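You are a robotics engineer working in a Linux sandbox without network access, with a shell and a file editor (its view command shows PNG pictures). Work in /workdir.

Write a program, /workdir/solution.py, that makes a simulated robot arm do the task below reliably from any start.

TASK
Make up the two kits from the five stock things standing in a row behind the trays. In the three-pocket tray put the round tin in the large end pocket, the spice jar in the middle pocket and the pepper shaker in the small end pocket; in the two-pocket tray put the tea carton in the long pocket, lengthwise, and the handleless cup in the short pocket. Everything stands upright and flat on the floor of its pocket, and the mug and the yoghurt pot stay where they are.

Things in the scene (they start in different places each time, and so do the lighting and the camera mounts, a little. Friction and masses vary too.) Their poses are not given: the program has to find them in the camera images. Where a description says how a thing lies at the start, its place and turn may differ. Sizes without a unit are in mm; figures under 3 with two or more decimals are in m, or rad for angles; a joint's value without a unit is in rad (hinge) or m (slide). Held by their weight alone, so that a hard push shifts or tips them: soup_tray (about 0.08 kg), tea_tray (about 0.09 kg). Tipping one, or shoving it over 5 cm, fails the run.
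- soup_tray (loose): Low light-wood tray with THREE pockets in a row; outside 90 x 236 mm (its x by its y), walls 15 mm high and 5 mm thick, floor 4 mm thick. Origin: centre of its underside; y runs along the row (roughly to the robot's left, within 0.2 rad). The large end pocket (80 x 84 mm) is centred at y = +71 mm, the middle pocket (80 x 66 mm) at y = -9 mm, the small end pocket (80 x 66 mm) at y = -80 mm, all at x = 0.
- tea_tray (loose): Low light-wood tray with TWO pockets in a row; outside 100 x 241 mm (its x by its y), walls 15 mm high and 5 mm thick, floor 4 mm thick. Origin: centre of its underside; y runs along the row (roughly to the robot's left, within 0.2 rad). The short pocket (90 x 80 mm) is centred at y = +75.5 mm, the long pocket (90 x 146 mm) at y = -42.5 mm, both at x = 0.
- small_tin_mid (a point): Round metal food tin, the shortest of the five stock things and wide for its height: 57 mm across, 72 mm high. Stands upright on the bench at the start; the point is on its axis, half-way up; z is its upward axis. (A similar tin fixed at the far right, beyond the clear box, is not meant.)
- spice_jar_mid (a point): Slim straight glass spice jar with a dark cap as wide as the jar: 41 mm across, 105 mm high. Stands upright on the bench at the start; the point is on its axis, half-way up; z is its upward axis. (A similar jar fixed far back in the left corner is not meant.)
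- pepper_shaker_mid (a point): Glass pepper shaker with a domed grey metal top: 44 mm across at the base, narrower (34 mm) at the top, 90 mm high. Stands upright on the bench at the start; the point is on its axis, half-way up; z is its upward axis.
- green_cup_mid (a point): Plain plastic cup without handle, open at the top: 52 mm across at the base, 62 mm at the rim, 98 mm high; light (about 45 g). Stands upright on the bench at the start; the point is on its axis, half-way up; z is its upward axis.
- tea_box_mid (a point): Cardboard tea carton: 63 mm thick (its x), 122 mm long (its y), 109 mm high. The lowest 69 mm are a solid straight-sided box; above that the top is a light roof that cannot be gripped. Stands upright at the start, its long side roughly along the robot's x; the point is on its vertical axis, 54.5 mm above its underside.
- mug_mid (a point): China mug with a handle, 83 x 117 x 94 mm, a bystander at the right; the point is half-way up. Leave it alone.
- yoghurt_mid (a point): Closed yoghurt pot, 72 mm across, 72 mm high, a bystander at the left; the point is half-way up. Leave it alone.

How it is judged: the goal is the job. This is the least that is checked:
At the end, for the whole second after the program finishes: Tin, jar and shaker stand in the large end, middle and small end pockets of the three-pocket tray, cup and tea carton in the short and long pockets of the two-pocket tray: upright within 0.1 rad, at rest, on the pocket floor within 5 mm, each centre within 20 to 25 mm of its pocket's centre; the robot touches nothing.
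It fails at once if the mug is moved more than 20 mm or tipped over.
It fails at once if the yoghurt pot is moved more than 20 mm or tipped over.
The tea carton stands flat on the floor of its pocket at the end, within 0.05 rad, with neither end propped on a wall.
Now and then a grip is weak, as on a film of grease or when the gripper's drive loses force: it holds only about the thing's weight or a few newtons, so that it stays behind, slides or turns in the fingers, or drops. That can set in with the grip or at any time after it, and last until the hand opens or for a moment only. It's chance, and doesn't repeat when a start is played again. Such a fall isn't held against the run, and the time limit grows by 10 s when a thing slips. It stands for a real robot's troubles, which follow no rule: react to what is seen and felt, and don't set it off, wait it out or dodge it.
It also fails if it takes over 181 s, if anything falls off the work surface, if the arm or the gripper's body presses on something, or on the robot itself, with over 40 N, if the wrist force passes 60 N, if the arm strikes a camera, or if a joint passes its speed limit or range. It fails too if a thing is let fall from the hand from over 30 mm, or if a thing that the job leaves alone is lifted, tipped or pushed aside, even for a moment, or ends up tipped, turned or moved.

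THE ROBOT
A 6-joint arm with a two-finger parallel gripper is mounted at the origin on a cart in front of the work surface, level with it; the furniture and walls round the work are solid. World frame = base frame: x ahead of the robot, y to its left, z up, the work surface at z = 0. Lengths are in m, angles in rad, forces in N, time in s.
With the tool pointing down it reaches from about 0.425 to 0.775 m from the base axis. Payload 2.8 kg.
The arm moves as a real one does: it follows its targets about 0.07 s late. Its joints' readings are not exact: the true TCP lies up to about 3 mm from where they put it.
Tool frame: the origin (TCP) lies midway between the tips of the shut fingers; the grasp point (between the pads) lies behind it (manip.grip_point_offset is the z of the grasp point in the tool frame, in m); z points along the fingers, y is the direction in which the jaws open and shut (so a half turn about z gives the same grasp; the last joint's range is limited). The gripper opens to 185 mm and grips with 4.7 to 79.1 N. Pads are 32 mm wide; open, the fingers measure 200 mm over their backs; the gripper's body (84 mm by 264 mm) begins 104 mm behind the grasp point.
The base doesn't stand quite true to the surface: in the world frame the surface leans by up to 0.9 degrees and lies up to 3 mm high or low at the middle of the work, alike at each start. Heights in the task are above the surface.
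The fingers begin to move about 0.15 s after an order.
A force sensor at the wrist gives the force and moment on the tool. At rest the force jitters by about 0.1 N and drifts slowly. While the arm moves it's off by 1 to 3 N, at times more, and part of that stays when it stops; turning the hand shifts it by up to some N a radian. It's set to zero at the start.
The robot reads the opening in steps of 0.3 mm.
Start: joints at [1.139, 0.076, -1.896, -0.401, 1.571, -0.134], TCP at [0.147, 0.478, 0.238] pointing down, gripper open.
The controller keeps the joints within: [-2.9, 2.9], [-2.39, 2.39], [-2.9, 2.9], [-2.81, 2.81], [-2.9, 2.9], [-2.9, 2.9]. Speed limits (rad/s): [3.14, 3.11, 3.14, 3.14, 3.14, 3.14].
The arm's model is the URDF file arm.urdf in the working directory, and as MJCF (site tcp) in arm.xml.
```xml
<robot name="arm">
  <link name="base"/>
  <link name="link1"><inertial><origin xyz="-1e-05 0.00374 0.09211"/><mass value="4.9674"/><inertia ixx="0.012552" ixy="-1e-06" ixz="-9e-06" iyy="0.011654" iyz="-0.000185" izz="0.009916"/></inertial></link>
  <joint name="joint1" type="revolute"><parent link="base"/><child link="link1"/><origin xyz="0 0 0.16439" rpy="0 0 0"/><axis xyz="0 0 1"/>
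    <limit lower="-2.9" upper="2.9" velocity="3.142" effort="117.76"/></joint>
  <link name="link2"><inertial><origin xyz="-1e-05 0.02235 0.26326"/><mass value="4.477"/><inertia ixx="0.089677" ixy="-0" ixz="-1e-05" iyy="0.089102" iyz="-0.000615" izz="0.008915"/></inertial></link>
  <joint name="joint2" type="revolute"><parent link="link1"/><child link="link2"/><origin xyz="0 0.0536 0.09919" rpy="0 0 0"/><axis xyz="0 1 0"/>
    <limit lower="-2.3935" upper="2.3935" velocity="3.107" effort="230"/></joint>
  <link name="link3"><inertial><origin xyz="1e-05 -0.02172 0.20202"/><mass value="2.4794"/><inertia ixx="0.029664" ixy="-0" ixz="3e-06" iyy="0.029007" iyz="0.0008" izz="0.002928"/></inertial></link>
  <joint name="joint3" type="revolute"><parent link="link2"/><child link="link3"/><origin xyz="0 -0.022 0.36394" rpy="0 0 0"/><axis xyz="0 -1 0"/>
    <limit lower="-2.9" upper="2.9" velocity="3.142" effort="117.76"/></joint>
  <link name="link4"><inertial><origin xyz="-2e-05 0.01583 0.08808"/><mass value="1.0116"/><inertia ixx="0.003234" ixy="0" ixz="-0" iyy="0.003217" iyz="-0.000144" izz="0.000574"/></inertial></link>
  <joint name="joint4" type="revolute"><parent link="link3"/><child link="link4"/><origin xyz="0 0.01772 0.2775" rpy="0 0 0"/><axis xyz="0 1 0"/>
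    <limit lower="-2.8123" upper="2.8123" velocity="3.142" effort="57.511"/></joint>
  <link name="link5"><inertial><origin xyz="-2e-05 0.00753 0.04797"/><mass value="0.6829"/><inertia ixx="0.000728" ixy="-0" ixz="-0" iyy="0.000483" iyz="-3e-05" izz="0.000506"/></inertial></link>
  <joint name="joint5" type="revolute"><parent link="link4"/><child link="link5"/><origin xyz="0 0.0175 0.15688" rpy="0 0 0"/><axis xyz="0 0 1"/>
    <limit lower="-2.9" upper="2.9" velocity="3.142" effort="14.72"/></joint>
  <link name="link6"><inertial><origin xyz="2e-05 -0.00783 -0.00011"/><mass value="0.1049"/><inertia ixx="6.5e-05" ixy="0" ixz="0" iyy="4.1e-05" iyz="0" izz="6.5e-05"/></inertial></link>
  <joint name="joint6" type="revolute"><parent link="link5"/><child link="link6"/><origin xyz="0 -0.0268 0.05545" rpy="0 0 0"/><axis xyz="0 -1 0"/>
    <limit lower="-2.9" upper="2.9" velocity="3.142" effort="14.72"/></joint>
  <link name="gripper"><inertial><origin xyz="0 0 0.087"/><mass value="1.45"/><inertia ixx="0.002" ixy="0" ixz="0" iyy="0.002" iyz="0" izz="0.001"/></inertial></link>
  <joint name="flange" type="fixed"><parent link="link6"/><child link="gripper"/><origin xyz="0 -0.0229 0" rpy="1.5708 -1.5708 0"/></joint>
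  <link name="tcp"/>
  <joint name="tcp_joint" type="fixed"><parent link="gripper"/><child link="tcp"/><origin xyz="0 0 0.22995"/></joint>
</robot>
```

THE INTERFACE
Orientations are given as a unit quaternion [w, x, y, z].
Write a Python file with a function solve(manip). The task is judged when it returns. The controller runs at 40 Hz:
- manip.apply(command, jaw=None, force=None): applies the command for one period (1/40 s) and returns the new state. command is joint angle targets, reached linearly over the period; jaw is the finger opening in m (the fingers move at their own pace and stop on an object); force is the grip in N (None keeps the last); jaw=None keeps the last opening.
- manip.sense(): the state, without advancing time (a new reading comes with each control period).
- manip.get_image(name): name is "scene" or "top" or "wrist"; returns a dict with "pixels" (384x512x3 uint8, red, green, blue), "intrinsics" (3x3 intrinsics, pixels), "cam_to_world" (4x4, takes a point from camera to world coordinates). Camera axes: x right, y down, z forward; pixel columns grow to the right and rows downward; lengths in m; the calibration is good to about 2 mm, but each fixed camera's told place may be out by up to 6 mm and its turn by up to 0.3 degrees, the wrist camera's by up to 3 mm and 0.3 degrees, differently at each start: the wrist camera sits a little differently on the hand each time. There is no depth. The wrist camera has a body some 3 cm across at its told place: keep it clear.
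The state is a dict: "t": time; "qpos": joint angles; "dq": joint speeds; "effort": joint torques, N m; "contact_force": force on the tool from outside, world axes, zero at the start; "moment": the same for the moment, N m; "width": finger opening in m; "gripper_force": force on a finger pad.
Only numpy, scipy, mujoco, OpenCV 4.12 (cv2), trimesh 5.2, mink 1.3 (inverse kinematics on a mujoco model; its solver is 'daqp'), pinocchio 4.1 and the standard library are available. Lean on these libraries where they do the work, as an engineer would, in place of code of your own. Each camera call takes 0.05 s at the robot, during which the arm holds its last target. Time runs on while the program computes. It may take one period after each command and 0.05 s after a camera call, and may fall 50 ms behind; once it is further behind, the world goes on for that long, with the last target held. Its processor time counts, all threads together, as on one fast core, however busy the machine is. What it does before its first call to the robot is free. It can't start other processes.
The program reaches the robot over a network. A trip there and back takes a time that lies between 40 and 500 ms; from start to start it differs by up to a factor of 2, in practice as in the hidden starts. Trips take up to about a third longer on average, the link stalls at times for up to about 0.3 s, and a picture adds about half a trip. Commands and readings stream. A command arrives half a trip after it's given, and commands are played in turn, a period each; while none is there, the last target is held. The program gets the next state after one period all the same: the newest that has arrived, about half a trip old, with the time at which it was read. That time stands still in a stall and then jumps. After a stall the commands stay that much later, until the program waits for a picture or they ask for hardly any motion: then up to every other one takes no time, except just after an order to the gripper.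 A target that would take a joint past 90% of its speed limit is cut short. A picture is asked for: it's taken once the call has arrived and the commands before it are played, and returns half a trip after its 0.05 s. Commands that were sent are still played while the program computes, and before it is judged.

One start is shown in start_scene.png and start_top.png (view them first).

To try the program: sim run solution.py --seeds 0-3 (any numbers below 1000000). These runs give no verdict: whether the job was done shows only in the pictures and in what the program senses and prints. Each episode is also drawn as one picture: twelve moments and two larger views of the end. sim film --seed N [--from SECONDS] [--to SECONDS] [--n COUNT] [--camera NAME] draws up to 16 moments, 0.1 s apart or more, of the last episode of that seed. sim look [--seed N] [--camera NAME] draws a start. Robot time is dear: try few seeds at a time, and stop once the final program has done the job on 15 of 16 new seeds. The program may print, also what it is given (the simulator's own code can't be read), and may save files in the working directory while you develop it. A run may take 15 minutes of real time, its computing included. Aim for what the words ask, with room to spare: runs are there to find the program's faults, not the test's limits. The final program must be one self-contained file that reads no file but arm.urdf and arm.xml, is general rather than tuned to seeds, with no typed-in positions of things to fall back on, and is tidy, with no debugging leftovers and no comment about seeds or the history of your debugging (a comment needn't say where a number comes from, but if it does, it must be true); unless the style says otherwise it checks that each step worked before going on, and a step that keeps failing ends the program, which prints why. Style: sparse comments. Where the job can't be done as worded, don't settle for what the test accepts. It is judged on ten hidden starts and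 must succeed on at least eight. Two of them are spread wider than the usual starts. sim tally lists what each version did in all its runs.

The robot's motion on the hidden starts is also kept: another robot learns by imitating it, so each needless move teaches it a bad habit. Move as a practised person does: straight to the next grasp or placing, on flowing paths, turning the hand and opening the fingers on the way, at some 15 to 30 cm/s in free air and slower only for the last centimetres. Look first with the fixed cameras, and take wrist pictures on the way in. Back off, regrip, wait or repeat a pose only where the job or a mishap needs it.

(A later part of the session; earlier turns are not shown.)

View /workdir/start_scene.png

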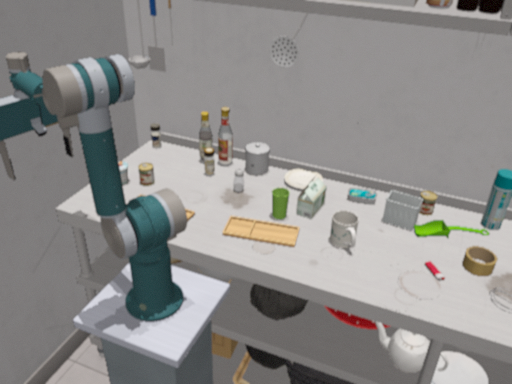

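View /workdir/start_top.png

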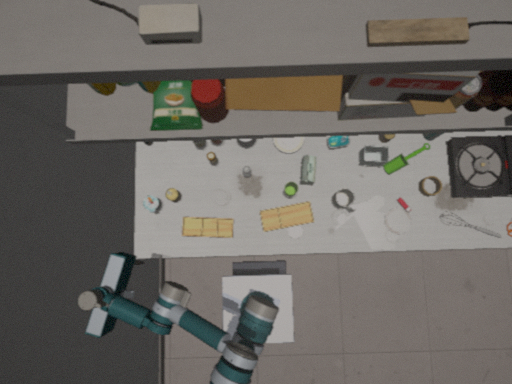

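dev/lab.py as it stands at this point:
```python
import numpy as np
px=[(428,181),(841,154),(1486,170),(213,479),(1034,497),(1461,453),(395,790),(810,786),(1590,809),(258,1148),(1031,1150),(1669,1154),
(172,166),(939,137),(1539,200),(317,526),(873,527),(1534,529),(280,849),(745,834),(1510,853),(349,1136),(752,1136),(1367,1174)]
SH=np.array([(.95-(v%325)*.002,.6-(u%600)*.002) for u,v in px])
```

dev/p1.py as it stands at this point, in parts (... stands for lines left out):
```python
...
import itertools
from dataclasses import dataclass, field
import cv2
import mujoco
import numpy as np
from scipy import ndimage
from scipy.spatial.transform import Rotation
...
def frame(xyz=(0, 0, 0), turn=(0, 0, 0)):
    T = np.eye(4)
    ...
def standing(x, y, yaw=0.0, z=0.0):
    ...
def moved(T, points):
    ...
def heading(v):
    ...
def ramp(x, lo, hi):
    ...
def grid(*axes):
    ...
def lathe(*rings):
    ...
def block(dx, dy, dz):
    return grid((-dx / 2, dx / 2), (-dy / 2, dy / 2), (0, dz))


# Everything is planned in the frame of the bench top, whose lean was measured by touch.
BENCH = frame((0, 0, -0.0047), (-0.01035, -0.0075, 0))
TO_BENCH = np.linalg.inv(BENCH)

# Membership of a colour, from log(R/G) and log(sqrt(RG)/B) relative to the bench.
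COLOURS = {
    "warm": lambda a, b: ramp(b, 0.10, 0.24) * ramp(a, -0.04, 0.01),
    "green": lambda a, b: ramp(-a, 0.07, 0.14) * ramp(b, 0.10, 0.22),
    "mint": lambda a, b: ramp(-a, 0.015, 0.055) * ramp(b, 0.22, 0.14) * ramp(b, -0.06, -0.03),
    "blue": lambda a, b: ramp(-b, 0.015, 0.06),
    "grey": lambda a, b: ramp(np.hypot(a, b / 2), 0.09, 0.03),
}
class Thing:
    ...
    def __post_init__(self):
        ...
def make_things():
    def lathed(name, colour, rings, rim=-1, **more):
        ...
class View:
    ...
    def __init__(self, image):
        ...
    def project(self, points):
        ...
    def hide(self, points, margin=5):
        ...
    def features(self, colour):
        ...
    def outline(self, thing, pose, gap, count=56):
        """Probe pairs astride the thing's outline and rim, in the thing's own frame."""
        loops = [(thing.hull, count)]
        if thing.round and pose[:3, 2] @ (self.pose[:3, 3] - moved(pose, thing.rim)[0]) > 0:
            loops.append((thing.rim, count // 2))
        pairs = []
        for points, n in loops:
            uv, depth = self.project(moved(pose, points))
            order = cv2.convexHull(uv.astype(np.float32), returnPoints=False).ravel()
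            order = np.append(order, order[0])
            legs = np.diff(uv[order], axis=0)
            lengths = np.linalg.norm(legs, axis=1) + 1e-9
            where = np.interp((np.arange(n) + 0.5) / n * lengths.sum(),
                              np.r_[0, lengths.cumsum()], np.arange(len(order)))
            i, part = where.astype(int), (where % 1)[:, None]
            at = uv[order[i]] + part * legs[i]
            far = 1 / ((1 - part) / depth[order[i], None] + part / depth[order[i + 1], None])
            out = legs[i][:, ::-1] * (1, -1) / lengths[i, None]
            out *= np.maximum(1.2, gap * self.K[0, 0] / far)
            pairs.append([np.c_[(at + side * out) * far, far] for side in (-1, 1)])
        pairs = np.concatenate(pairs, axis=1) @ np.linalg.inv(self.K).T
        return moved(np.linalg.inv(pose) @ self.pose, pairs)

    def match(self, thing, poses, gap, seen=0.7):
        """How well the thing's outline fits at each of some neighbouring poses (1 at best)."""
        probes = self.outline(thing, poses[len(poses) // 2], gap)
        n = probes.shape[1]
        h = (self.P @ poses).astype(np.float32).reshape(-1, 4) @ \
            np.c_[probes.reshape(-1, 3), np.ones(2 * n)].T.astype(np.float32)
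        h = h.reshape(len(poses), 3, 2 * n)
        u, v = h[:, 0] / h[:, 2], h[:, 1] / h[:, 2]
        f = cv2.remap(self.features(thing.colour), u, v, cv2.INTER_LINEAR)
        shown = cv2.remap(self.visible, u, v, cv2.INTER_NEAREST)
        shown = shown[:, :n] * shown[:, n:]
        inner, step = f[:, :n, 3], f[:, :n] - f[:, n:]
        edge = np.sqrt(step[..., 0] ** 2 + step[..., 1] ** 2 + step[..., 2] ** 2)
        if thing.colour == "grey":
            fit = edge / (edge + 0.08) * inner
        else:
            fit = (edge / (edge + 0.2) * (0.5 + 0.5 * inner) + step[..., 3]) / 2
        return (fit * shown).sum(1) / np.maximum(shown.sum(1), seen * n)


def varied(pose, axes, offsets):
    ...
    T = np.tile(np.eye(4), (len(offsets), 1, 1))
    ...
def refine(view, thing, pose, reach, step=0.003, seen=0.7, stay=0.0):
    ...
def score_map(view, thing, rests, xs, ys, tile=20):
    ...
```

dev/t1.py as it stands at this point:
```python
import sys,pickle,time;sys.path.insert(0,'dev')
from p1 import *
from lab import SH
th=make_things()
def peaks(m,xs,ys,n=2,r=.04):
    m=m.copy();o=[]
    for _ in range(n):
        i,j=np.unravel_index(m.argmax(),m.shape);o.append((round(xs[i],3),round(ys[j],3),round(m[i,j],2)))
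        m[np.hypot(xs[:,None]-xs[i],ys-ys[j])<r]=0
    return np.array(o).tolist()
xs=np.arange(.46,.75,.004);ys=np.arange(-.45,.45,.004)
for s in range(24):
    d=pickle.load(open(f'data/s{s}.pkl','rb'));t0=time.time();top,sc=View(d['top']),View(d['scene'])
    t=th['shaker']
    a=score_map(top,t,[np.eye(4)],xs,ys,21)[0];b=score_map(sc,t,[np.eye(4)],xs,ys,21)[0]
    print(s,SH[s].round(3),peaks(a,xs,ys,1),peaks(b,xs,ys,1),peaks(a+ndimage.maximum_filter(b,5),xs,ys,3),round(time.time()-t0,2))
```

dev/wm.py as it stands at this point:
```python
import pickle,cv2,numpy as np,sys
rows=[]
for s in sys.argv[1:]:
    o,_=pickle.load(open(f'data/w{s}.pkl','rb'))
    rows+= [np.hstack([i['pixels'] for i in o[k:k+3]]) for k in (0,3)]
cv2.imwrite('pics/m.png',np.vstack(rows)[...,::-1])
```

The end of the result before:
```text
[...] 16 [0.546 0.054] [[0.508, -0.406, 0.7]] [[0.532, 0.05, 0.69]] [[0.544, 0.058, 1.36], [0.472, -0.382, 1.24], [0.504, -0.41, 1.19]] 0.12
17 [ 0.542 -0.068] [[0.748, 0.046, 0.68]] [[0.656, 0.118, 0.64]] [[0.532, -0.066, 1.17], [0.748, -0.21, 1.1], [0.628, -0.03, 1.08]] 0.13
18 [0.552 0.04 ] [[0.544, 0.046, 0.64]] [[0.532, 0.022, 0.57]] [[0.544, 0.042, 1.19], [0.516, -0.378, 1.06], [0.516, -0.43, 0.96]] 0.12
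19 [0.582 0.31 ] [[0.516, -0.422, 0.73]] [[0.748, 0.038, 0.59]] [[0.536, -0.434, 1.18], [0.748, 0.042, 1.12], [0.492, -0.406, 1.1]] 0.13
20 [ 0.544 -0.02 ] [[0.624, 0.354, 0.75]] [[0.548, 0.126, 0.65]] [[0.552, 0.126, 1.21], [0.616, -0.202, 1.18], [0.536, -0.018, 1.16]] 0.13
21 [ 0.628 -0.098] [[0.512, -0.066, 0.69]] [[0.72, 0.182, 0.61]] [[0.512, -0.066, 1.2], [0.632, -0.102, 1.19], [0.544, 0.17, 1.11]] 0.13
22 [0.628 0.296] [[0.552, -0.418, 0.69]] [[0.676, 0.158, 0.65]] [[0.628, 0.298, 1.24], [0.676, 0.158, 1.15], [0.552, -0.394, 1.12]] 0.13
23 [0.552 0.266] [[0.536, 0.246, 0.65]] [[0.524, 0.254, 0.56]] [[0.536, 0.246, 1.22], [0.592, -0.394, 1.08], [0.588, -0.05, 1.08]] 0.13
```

```bash
cd /workdir; python - <<'E'
s=open('dev/p1.py').read()
s=s.replace('''            pairs.append([np.c_[(at + side * out) * far, far] for side in (-1, 1)])''','''            along = out[:, ::-1] * (1, -1)
            pairs.append([np.c_[(at + d) * far, far] for d in (-out, out, -along, along)])''')
s=s.replace('np.ones(2 * n)','np.ones(4 * n)').replace('3, 2 * n)','3, 4 * n)')
s=s.replace('''        shown = shown[:, :n] * shown[:, n:]
        inner, step = f[:, :n, 3], f[:, :n] - f[:, n:]
        edge = np.sqrt(step[..., 0] ** 2 + step[..., 1] ** 2 + step[..., 2] ** 2)
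''','''        shown = shown[:, :n] * shown[:, n:2 * n]
        f = f.reshape(len(poses), 4, n, 4)
        inner, step = f[:, 0, :, 3], f[:, ::2] - f[:, 1::2]
        change = np.sqrt(step[..., 0] ** 2 + step[..., 1] ** 2 + step[..., 2] ** 2)
        edge = np.maximum(change[:, 0] - change[:, 1], 0)
''').replace("step[..., 3]) / 2","step[:, 0, :, 3]) / 2").replace("edge + 0.08","edge + 0.04")
s+='''

def peaks(scores, xs, ys, count):
    top = (scores == ndimage.maximum_filter(scores, 9)) & (scores > 0)
    i, j = np.nonzero(top)
    return [(i[k], j[k]) for k in np.argsort(-scores[i, j])[:count]]


def footprint_distance(thing, points):
    local = moved(np.linalg.inv(thing.pose), points)[..., :2]
    if thing.round:
        return np.linalg.norm(local, axis=-1) - thing.size[0] / 2
    return (np.abs(local) - thing.size[:2] / 2).max(-1)


def survey(things, top, scene):
    """Finds everything in the fixed cameras, the most distinct first."""
    row, front = (0.46, 0.74, -0.45, 0.45), (0.29, 0.56, -0.42, 0.42)
    found = []
    def search(thing, area, yaws=(0,), step=0.004, views=(top,), count=1):
        xs, ys = np.arange(*area[:2], step), np.arange(*area[2:], step)
        rests = [standing(0, 0, yaw) for yaw in yaws]
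        scores, which = score_map(top, thing, rests, xs, ys)
        for view in views[1:]:
            scores += ndimage.maximum_filter(score_map(view, thing, rests, xs, ys)[0], 5)
        for other in found:
            gap = footprint_distance(other, grid(xs, ys, (0,))).reshape(scores.shape)
            scores[gap < thing.size[0] / 2 - 0.004] = 0
        return [(standing(xs[i], ys[j], yaws[which[i, j]]), scores[i, j]) for i, j in peaks(scores, xs, ys, count)]
    info={}
    trays = things["soup tray"], things["tea tray"]
    seeds = search(trays[0], front, np.linspace(-0.24, 0.24, 5), 0.008, count=6)
    first = seeds[0][0]
    second = next(p for p, _ in seeds if abs(p[1, 3] - first[1, 3]) > 0.2)
    fits = [[refine(top, tray, p, 0.009) for tray, p in zip(trays, order)] for order in ((first, second), (second, first))]
    info['tray']=[round(float(f[0][1]+f[1][1]),2) for f in fits]
    for tray, (pose, _) in zip(trays, max(fits, key=lambda f: f[0][1] + f[1][1])):
        tray.pose = pose
        found.append(tray)
    both = (top, scene)
    for name, area, kw in (("cup", row, {}), ("carton", row, dict(yaws=np.linspace(-1.0, 1.0, 11) + np.pi / 2, step=0.007)),
                           ("yoghurt", (0.33, 0.68, 0.2, 0.56), {}), ("tin", row, {}), ("jar", row, {}),
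                           ("mug", (0.33, 0.66, -0.6, -0.22), dict(views=both)), ("shaker", row, dict(views=both))):
        thing = things[name]
        c = search(thing, area, count=2, **kw)
        thing.pose, s = refine(top, thing, c[0][0], 0.004, 0.002) if name!='shaker' else c[0]
        info[name] = [round(float(x[1]), 2) for x in c]
        found.append(thing)
    return info
'''
open('dev/p1.py','w').write(s)
E
cat > dev/t1.py <<'E'
import sys,pickle,time;sys.path.insert(0,'dev')
from p1 import *
from lab import SH
def draw(img,view,t,k=1,pose=None):
    pose=t.pose if pose is None else pose
    for pts in (t.hull,t.rim):
        if pts is None: continue
        uv=(view.project(moved(pose,pts))[0]+.5)*k-.5
        cv2.polylines(img,[cv2.convexHull((uv*16).astype('i4'))],True,(255,0,0),1,cv2.LINE_AA,4)
if __name__=='__main__':
  ims=[]
  for s in range(24):
    th=make_things()
    d=pickle.load(open(f'data/s{s}.pkl','rb'));t0=time.time();top,sc=View(d['top']),View(d['scene'])
    info=survey(th,top,sc)
    print(s,info,np.round(th['shaker'].pose[:2,3]-SH[s],3),round(time.time()-t0,2))
    im=cv2.resize(d['top']['pixels'],None,fx=2,fy=2,interpolation=cv2.INTER_CUBIC)
    for t in th.values(): draw(im,top,t,2)
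    c=(top.project(np.array([[.52,0,0.]]))[0][0]*2).astype(int)
    ims.append(im[c[1]-115:c[1]+115,c[0]-250:c[0]+250]);pickle.dump({k:t.pose for k,t in th.items()},open(f'data/p{s}.pkl','wb'))
  cv2.imwrite('pics/m.png',np.vstack([np.hstack(ims[i:i+4]) for i in range(0,24,4)])[...,::-1])
E
export OMP_NUM_THREADS=1; python dev/t1.py
```

View /workdir/pics/m.png

```text
0 {'tray': [1.7, 1.29], 'cup': [0.76, 0.15], 'carton': [0.48, 0.13], 'yoghurt': [0.65, 0.14], 'tin': [0.66, 0.37], 'jar': [0.67, 0.12], 'mug': [1.43, 0.84], 'shaker': [1.28, 0.74]} [ 0.    -0.002] 1.03
1 {'tray': [1.73, 1.27], 'cup': [0.77, 0.17], 'carton': [0.49, 0.12], 'yoghurt': [0.63, 0.15], 'tin': [0.7, 0.36], 'jar': [0.6, 0.18], 'mug': [1.46, 0.84], 'shaker': [1.1, 0.76]} [0.006 0.   ] 1.03
2 {'tray': [1.69, 1.34], 'cup': [0.7, 0.15], 'carton': [0.51, 0.16], 'yoghurt': [0.53, 0.19], 'tin': [0.61, 0.36], 'jar': [0.61, 0.1], 'mug': [1.42, 0.76], 'shaker': [1.06, 1.03]} [-0.026  0.098] 0.95
3 {'tray': [1.67, 1.26], 'cup': [0.76, 0.15], 'carton': [0.52, 0.16], 'yoghurt': [0.59, 0.14], 'tin': [0.57, 0.35], 'jar': [0.72, 0.14], 'mug': [1.51, 0.8], 'shaker': [1.39, 0.77]} [0.002 0.   ] 0.95
4 {'tray': [1.24, 1.51], 'cup': [0.68, 0.16], 'carton': [0.63, 0.13], 'yoghurt': [0.36, 0.15], 'tin': [0.59, 0.29], 'jar': [0.46, 0.16], 'mug': [1.51, 0.91], 'shaker': [1.36, 0.77]} [ 0.002 -0.002] 1.04
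5 {'tray': [1.55, 1.24], 'cup': [0.63, 0.14], 'carton': [0.47, 0.15], 'yoghurt': [0.42, 0.13], 'tin': [0.6, 0.32], 'jar': [0.54, 0.14], 'mug': [1.56, 0.83], 'shaker': [1.39, 0.81]} [0.006 0.   ] 1.04
6 {'tray': [1.41, 1.2], 'cup': [0.51, 0.14], 'carton': [0.55, 0.16], 'yoghurt': [0.27, 0.12], 'tin': [0.5, 0.22], 'jar': [0.38, 0.1], 'mug': [1.53, 0.71], 'shaker': [1.14, 0.77]} [-0.006  0.004] 1.01
7 {'tray': [1.3, 1.67], 'cup': [0.66, 0.16], 'carton': [0.58, 0.13], 'yoghurt': [0.41, 0.2], 'tin': [0.64, 0.34], 'jar': [0.56, 0.1], 'mug': [1.55, 0.78], 'shaker': [1.42, 0.72]} [0.002 0.002] 0.99
8 {'tray': [1.59, 1.25], 'cup': [0.71, 0.14], 'carton': [0.49, 0.17], 'yoghurt': [0.45, 0.14], 'tin': [0.65, 0.37], 'jar': [0.63, 0.14], 'mug': [1.46, 0.75], 'shaker': [1.29, 0.8]} [ 0.    -0.002] 0.92
9 {'tray': [1.68, 1.3], 'cup': [0.69, 0.14], 'carton': [0.61, 0.13], 'yoghurt': [0.44, 0.16], 'tin': [0.57, 0.34], 'jar': [0.58, 0.12], 'mug': [1.55, 0.87], 'shaker': [1.27, 0.79]} [-0.016  0.002] 1.02
10 {'tray': [1.68, 1.25], 'cup': [0.74, 0.15], 'carton': [0.4, 0.13], 'yoghurt': [0.58, 0.14], 'tin': [0.63, 0.32], 'jar': [0.61, 0.13], 'mug': [1.3, 0.69], 'shaker': [1.03, 0.75]} [0.004 0.   ] 0.99
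11 {'tray': [1.28, 1.73], 'cup': [0.75, 0.15], 'carton': [0.6, 0.16], 'yoghurt': [0.6, 0.14], 'tin': [0.67, 0.35], 'jar': [0.63, 0.15], 'mug': [1.47, 0.91], 'shaker': [1.04, 0.88]} [0.004 0.   ] 1.02
12 {'tray': [1.27, 1.57], 'cup': [0.68, 0.14], 'carton': [0.62, 0.13], 'yoghurt': [0.4, 0.16], 'tin': [0.62, 0.35], 'jar': [0.63, 0.13], 'mug': [1.55, 0.76], 'shaker': [1.29, 0.76]} [ 0.002 -0.002] 0.91
13 {'tray': [1.7, 1.28], 'cup': [0.69, 0.15], 'carton': [0.52, 0.15], 'yoghurt': [0.6, 0.16], 'tin': [0.66, 0.33], 'jar': [0.63, 0.1], 'mug': [1.5, 0.81], 'shaker': [1.22, 0.85]} [0.004 0.   ] 1.16
14 {'tray': [1.7, 1.26], 'cup': [0.75, 0.15], 'carton': [0.51, 0.16], 'yoghurt': [0.59, 0.14], 'tin': [0.62, 0.37], 'jar': [0.63, 0.13], 'mug': [1.33, 0.69], 'shaker': [1.14, 0.71]} [0.002 0.004] 1.17
15 {'tray': [1.23, 1.36], 'cup': [0.49, 0.13], 'carton': [0.42, 0.15], 'yoghurt': [0.32, 0.14], 'tin': [0.52, 0.26], 'jar': [0.44, 0.13], 'mug': [1.55, 0.85], 'shaker': [1.1, 0.69]} [ 0.    -0.008] 0.91
16 {'tray': [1.29, 1.66], 'cup': [0.68, 0.15], 'carton': [0.61, 0.15], 'yoghurt': [0.5, 0.16], 'tin': [0.59, 0.37], 'jar': [0.68, 0.14], 'mug': [1.55, 0.88], 'shaker': [1.27, 0.87]} [-0.002  0.   ] 0.99
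17 {'tray': [1.26, 1.66], 'cup': [0.65, 0.15], 'carton': [0.4, 0.15], 'yoghurt': [0.63, 0.14], 'tin': [0.6, 0.34], 'jar': [0.59, 0.15], 'mug': [1.51, 1.01], 'shaker': [1.04, 0.87]} [-0.006  0.002] 1.09
18 {'tray': [1.65, 1.27], 'cup': [0.72, 0.16], 'carton': [0.46, 0.14], 'yoghurt': [0.61, 0.18], 'tin': [0.64, 0.36], 'jar': [0.67, 0.12], 'mug': [1.42, 0.68], 'shaker': [1.14, 0.74]} [-0.004  0.002] 1.01
19 {'tray': [1.29, 1.65], 'cup': [0.72, 0.14], 'carton': [0.52, 0.15], 'yoghurt': [0.58, 0.09], 'tin': [0.62, 0.34], 'jar': [0.65, 0.11], 'mug': [1.38, 0.88], 'shaker': [1.09, 0.74]} [-0.002  0.   ] 0.96
20 {'tray': [1.7, 1.19], 'cup': [0.73, 0.14], 'carton': [0.51, 0.12], 'yoghurt': [0.65, 0.17], 'tin': [0.59, 0.4], 'jar': [0.69, 0.13], 'mug': [1.27, 0.77], 'shaker': [0.96, 0.92]} [0.084 0.378] 0.95
21 {'tray': [1.26, 1.59], 'cup': [0.63, 0.14], 'carton': [0.44, 0.14], 'yoghurt': [0.49, 0.17], 'tin': [0.53, 0.28], 'jar': [0.6, 0.09], 'mug': [1.6, 0.66], 'shaker': [1.06, 0.88]} [ 0.004 -0.004] 0.93
22 {'tray': [1.2, 1.5], 'cup': [0.7, 0.15], 'carton': [0.56, 0.15], 'yoghurt': [0.42, 0.15], 'tin': [0.62, 0.31], 'jar': [0.52, 0.13], 'mug': [1.42, 1.02], 'shaker': [1.26, 0.76]} [ 0.    -0.002] 0.9
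23 {'tray': [1.31, 1.72], 'cup': [0.78, 0.15], 'carton': [0.62, 0.16], 'yoghurt': [0.57, 0.09], 'tin': [0.66, 0.35], 'jar': [0.66, 0.13], 'mug': [1.17, 0.97], 'shaker': [1.01, 0.83]} [-0.02 -0.02] 0.96
```

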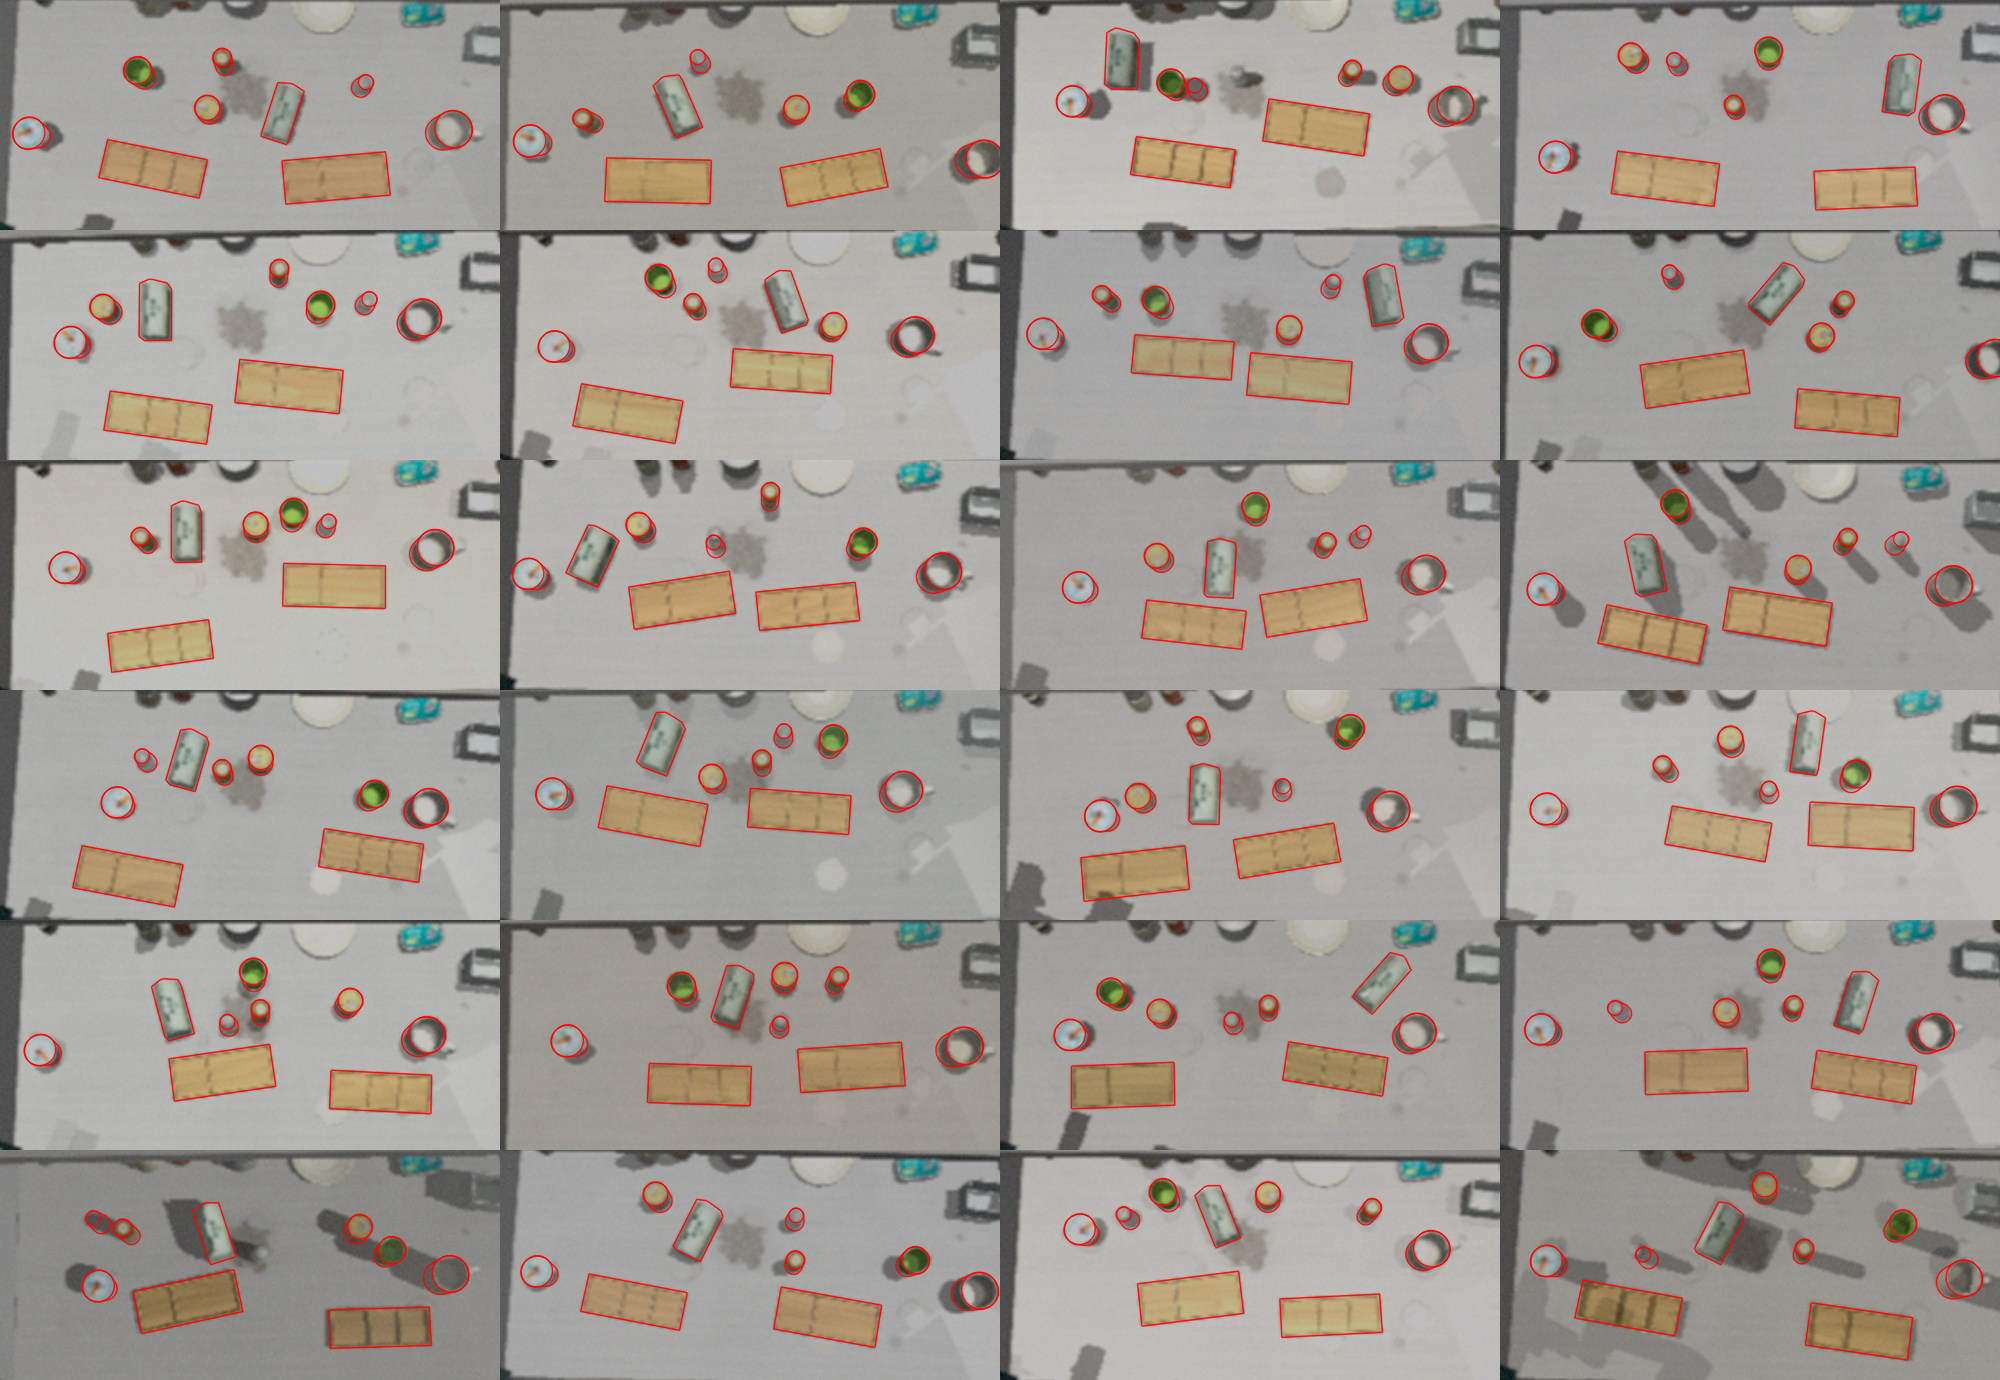

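```bash
cd /workdir; python - <<'E'
s=open('dev/p1.py').read()
s=s.replace("ramp(a, -0.04, 0.01)","ramp(a, -0.09, -0.04)")
s=s.replace('''        return (fit * shown).sum(1) / np.maximum(shown.sum(1), seen * n)
''','''        score = (fit * shown).sum(1) / np.maximum(shown.sum(1), seen * n)
        return score + self.dome(poses) if thing.name == "shaker" else score

    def dome(self, poses):
        """Bonus for the shaker's top being lighter than the near side of its cap."""
        a = heading(moved(np.linalg.inv(poses[0]), self.pose[None, :3, 3])[0]) + np.array([-0.8, 0, 0.8])
        spots = np.r_[[(0, 0, 0.088)], np.c_[0.017 * np.cos(a), 0.017 * np.sin(a), [0.074] * 3]]
        uv = self.project(moved(poses, spots))[0].astype(np.float32)
        light = cv2.remap(self.lab, uv, None, cv2.INTER_LINEAR)[..., 0]
        return 0.2 * np.clip((light[:, :1] - light[:, 1:]) / 0.15, -1, 1).mean(1)
''')
s=s.replace('''        found.append(thing)
''','''        found.append(thing)
        top.hide(moved(thing.pose, thing.hull), 1)
''')
open('dev/p1.py','w').write(s)
E
export OMP_NUM_THREADS=1; python dev/t1.py | sed 's/.cup.*mug/ mug/'
python - <<'E'
import sys,pickle,time;sys.path.insert(0,'dev')
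from p1 import *
from t1 import draw
ims=[]
for s in (2,20):
    th=make_things()
    P=pickle.load(open(f'data/p{s}.pkl','rb'))
    for im in pickle.load(open(f'data/w{s}.pkl','rb'))[0][:6]:
        v=View(im);img=im['pixels'].copy();o=[]
        for k,t in th.items():
            uv=v.project(moved(P[k],t.hull))[0].mean(0)
            if 20<uv[0]<490 and 20<uv[1]<330:
                t0=time.time();t.pose,sc=refine(v,t,P[k],.018);draw(img,v,t);o.append((k,((t.pose-P[k])[:2,3]*1e3).round(1).tolist(),round(float(sc),2),round(time.time()-t0,3)))
        print(s,o);ims.append(img)
cv2.imwrite('pics/m.png',np.vstack([np.hstack(ims[i:i+3]) for i in range(0,12,3)])[...,::-1])
E
```

View /workdir/pics/m.png

```text
0 {'tray': [1.7, 1.29],  mug': [1.43, 0.84], 'shaker': [1.61, 0.78]} [0.    0.002] 1.15
1 {'tray': [1.73, 1.27],  mug': [1.46, 0.84], 'shaker': [1.46, 0.79]} [0.002 0.   ] 1.29
2 {'tray': [1.69, 1.34],  mug': [1.42, 0.76], 'shaker': [1.37, 1.12]} [ 0.002 -0.002] 1.27
3 {'tray': [1.67, 1.26],  mug': [1.51, 0.8], 'shaker': [1.78, 0.93]} [0.002 0.   ] 1.21
4 {'tray': [1.24, 1.51],  mug': [1.51, 0.91], 'shaker': [1.75, 1.06]} [-0.002  0.002] 1.07
5 {'tray': [1.55, 1.24],  mug': [1.56, 0.83], 'shaker': [1.77, 1.03]} [0.002 0.   ] 1.05
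6 {'tray': [1.41, 1.2],  mug': [1.53, 0.71], 'shaker': [1.54, 0.88]} [-0.006  0.004] 0.86
7 {'tray': [1.3, 1.67],  mug': [1.55, 0.78], 'shaker': [1.8, 0.8]} [0.002 0.002] 0.86
8 {'tray': [1.59, 1.25],  mug': [1.46, 0.75], 'shaker': [1.67, 0.81]} [0.    0.002] 0.85
9 {'tray': [1.68, 1.3],  mug': [1.55, 0.87], 'shaker': [1.57, 0.85]} [-0.004 -0.002] 0.88
10 {'tray': [1.68, 1.25],  mug': [1.3, 0.68], 'shaker': [1.4, 1.12]} [ 0.    -0.004] 0.94
11 {'tray': [1.28, 1.73],  mug': [1.47, 0.91], 'shaker': [1.36, 1.11]} [0.004 0.004] 0.92
12 {'tray': [1.27, 1.57],  mug': [1.55, 0.76], 'shaker': [1.69, 0.85]} [ 0.002 -0.002] 0.89
13 {'tray': [1.7, 1.28],  mug': [1.5, 0.81], 'shaker': [1.62, 1.12]} [0.004 0.   ] 0.96
14 {'tray': [1.7, 1.26],  mug': [1.33, 0.69], 'shaker': [1.39, 0.91]} [-0.002  0.004] 0.96
15 {'tray': [1.23, 1.36],  mug': [1.55, 0.85], 'shaker': [1.5, 0.76]} [ 0.    -0.008] 0.98
16 {'tray': [1.29, 1.66],  mug': [1.55, 0.88], 'shaker': [1.63, 1.25]} [-0.002  0.   ] 0.91
17 {'tray': [1.26, 1.66],  mug': [1.51, 1.01], 'shaker': [1.41, 0.85]} [ 0.002 -0.002] 0.89
18 {'tray': [1.65, 1.27],  mug': [1.42, 0.68], 'shaker': [1.54, 0.91]} [-0.004  0.002] 0.9
19 {'tray': [1.29, 1.65],  mug': [1.38, 0.88], 'shaker': [1.45, 0.82]} [-0.006  0.   ] 1.0
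20 {'tray': [1.7, 1.19],  mug': [1.27, 0.75], 'shaker': [1.21, 1.1]} [-0.008 -0.002] 1.01
21 {'tray': [1.26, 1.59],  mug': [1.6, 0.66], 'shaker': [1.46, 0.92]} [ 0.004 -0.004] 0.94
22 {'tray': [1.2, 1.5],  mug': [1.42, 1.02], 'shaker': [1.66, 0.92]} [ 0.    -0.002] 0.91
23 {'tray': [1.31, 1.72],  mug': [1.17, 0.97], 'shaker': [1.28, 0.95]} [-0.012 -0.008] 0.93
2 [('soup tray', [-6.8, -0.8], 0.46, 0.014), ('cup', [-6.0, -1.1], 0.69, 0.006), ('carton', [-3.0, -4.5], 0.34, 0.011), ('yoghurt', [-4.1, -4.9], 0.41, 0.006)]
2 [('tea tray', [-8.2, -4.5], 0.38, 0.009), ('cup', [-6.0, 0.0], 0.45, 0.004), ('shaker', [-7.5, -2.6], 0.69, 0.006)]
2 [('tea tray', [-6.0, -1.9], 0.65, 0.01), ('jar', [-4.9, -1.9], 0.47, 0.003), ('shaker', [-12.4, 6.7], 0.66, 0.005)]
2 [('tea tray', [-5.3, -3.0], 0.67, 0.009), ('tin', [-3.7, -2.3], 0.76, 0.003), ('jar', [-4.1, -3.0], 0.56, 0.003), ('mug', [-0.8, -3.0], 0.7, 0.005)]
2 [('tea tray', [-6.0, -0.8], 0.82, 0.009), ('jar', [-5.6, -1.5], 0.41, 0.003)]
2 [('soup tray', [-6.7, 1.1], 0.82, 0.009), ('cup', [-5.6, 1.9], 0.76, 0.004), ('yoghurt', [-5.6, -3.0], 0.39, 0.004)]
20 [('tea tray', [1.5, 6.0], 0.64, 0.009), ('carton', [2.6, -7.5], 0.27, 0.007), ('jar', [4.1, 4.9], 0.54, 0.003), ('yoghurt', [4.5, 6.8], 0.3, 0.004)]
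20 [('carton', [-2.2, 6.0], 0.36, 0.009), ('shaker', [-11.3, -6.0], 0.55, 0.006)]
20 [('cup', [0.4, 2.6], 0.56, 0.006), ('carton', [4.1, 12.0], 0.47, 0.009), ('tin', [2.2, 5.3], 0.73, 0.004), ('shaker', [-14.2, 9.0], 0.55, 0.006)]
20 [('cup', [1.9, 5.2], 0.7, 0.006), ('tin', [3.4, 6.4], 0.73, 0.004), ('mug', [4.1, 4.1], 0.76, 0.005)]
20 [('soup tray', [1.9, 4.9], 0.9, 0.009), ('tin', [3.8, 6.4], 0.68, 0.003), ('shaker', [13.9, 13.5], 0.53, 0.006)]
20 [('tea tray', [2.6, 6.4], 0.84, 0.01), ('jar', [9.4, 12.0], 0.19, 0.003), ('yoghurt', [4.1, 5.6], 0.4, 0.005)]
```

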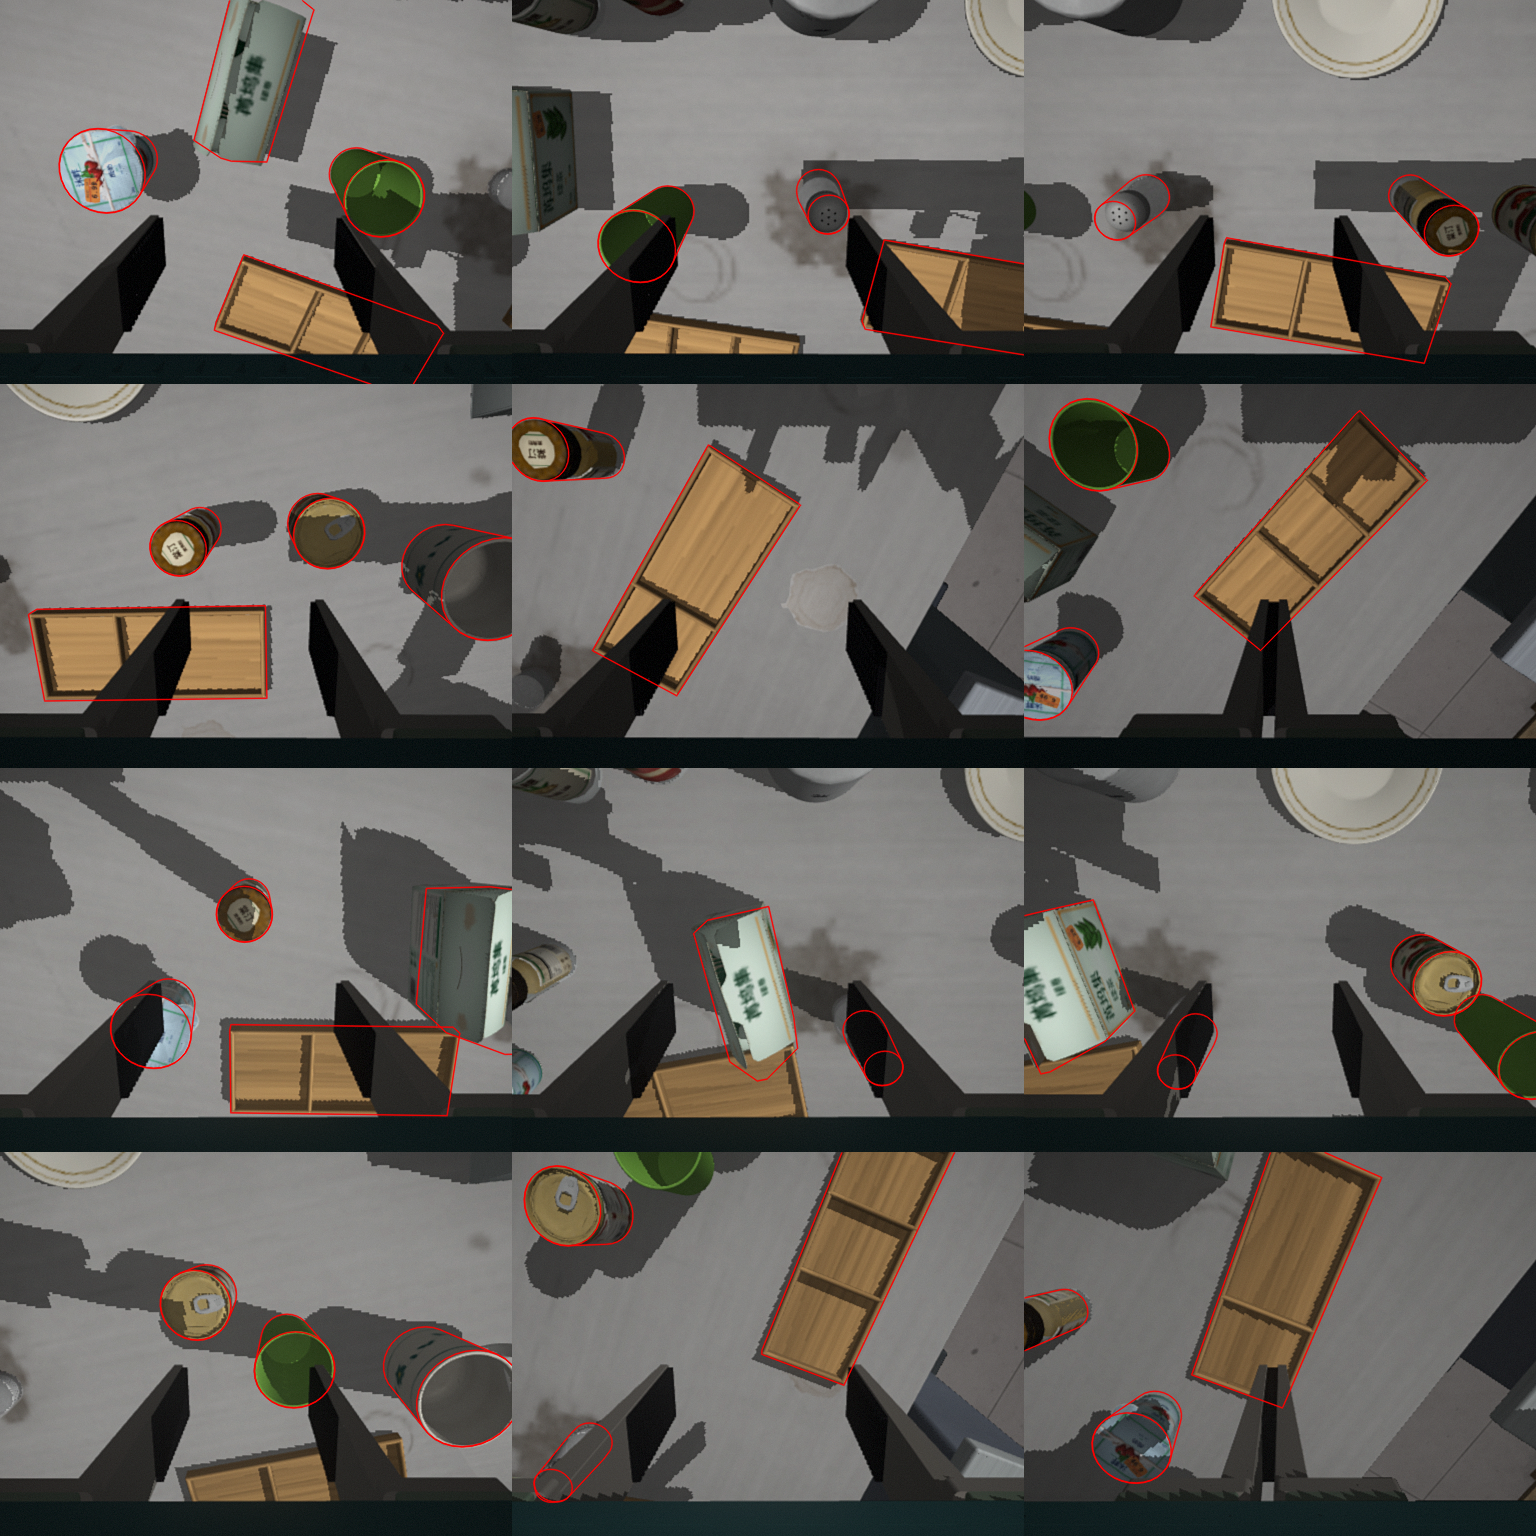

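```bash
cd /workdir; export OMP_NUM_THREADS=1; python - <<'E'
import sys,pickle,time;sys.path.insert(0,'dev')
from p1 import *
from t1 import draw
from scipy.optimize import differential_evolution as de
W={s:pickle.load(open(f'data/w{s}.pkl','rb'))[0] for s in (2,20)}
P={s:pickle.load(open(f'data/p{s}.pkl','rb')) for s in (2,20)}
V={2:[View(W[2][i]) for i in (0,1)],20:[View(W[20][i]) for i in (0,1,2)]}
def mk(p):
    return Thing('c','mint',np.vstack([block(p[0],p[1],p[2]),grid((p[3],),(-p[4],p[4]),(p[5],)),grid((p[6],),(-p[7],p[7]),(p[8],))]))
def pose(s,d): return frame((d[0],d[1],0))@P[s]['carton']@standing(0,0,d[2])
def f(p,gap=.0015):
    t=mk(p);return -sum(v.match(t,pose(s,p[9+3*k:12+3*k])[None],gap)[0] for k,s in enumerate((2,20)) for v in V[s])
r=de(f,[(.058,.065),(.112,.124),(.06,.075),(-.03,0),(.05,.062),(.09,.11),(0,.03),(.05,.062),(.09,.11)]+[(-.012,.012),(-.012,.012),(-.1,.1)]*2,maxiter=300,popsize=8,seed=0,polish=False,tol=1e-4)
print(r.x.round(4),r.fun,[heading(P[s]['carton'][:,1]) for s in P])
t=mk(r.x);ims=[]
for k,s in enumerate((2,20)):
    for i,v in enumerate(V[s]):
        img=cv2.resize(W[s][i]['pixels'],None,fx=2,fy=2);T=pose(s,r.x[9+3*k:12+3*k]);draw(img,v,t,2,T)
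        for u in v.project(moved(T,t.hull))[0]: cv2.circle(img,tuple((u*2).astype(int)),2,(0,0,255),-1)
        c=np.clip((v.project(moved(T,t.hull))[0].mean(0)*2).astype(int),200,(824,568));ims.append(img[c[1]-200:c[1]+200,c[0]-200:c[0]+200])
# fingers
o=[]
for i in (4,5):
    im=W[20][i];v=View(im);g=im['goal'];c,s=np.cos(g[3]),np.sin(g[3]);T=np.eye(4);T[:3,:3]=[[c,s,0],[s,-c,0],[0,0,-1]];T[:3,3]=g[:3];T=TO_BENCH@T
    img=cv2.resize((255*(im['pixels']/255)**.5).astype('u1'),None,fx=2,fy=2);w=im['s']['width']/2
    for sd in(-1,1):
        pts=np.r_[grid((-.016,.016),(w,w+.0075),(0,)),grid((-.016,.016),(w,w+.014),(-.1,))]*(1,sd,1)
        cv2.polylines(img,[cv2.convexHull((v.project(moved(T,pts))[0]*2).astype('i4'))],True,(255,0,0))
        for z in np.arange(0,.11,.01): cv2.circle(img,tuple((v.project(moved(T,np.array([[.016,sd*w,-z]])))[0][0]*2).astype(int)),2,(0,255,0),-1)
    cv2.polylines(img,[(v.project(moved(T,grid((.042,),(-.13,.13),(-.1155,))))[0]*2).astype('i4')],False,(255,0,0))
    o.append(img[368:,12:1012])
cv2.imwrite('pics/m.png',np.vstack([np.hstack(ims),np.hstack(o)])[...,::-1])
E
```

View /workdir/pics/m.png

```text
[ 0.0581  0.1213  0.0693 -0.0037  0.0536  0.1022  0.014   0.0599  0.0922
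 -0.009  -0.0019 -0.0435  0.0042  0.0085 -0.0206] -2.72815273805445 [np.float64(3.100609047032416), np.float64(-2.8432319978520884)]
```

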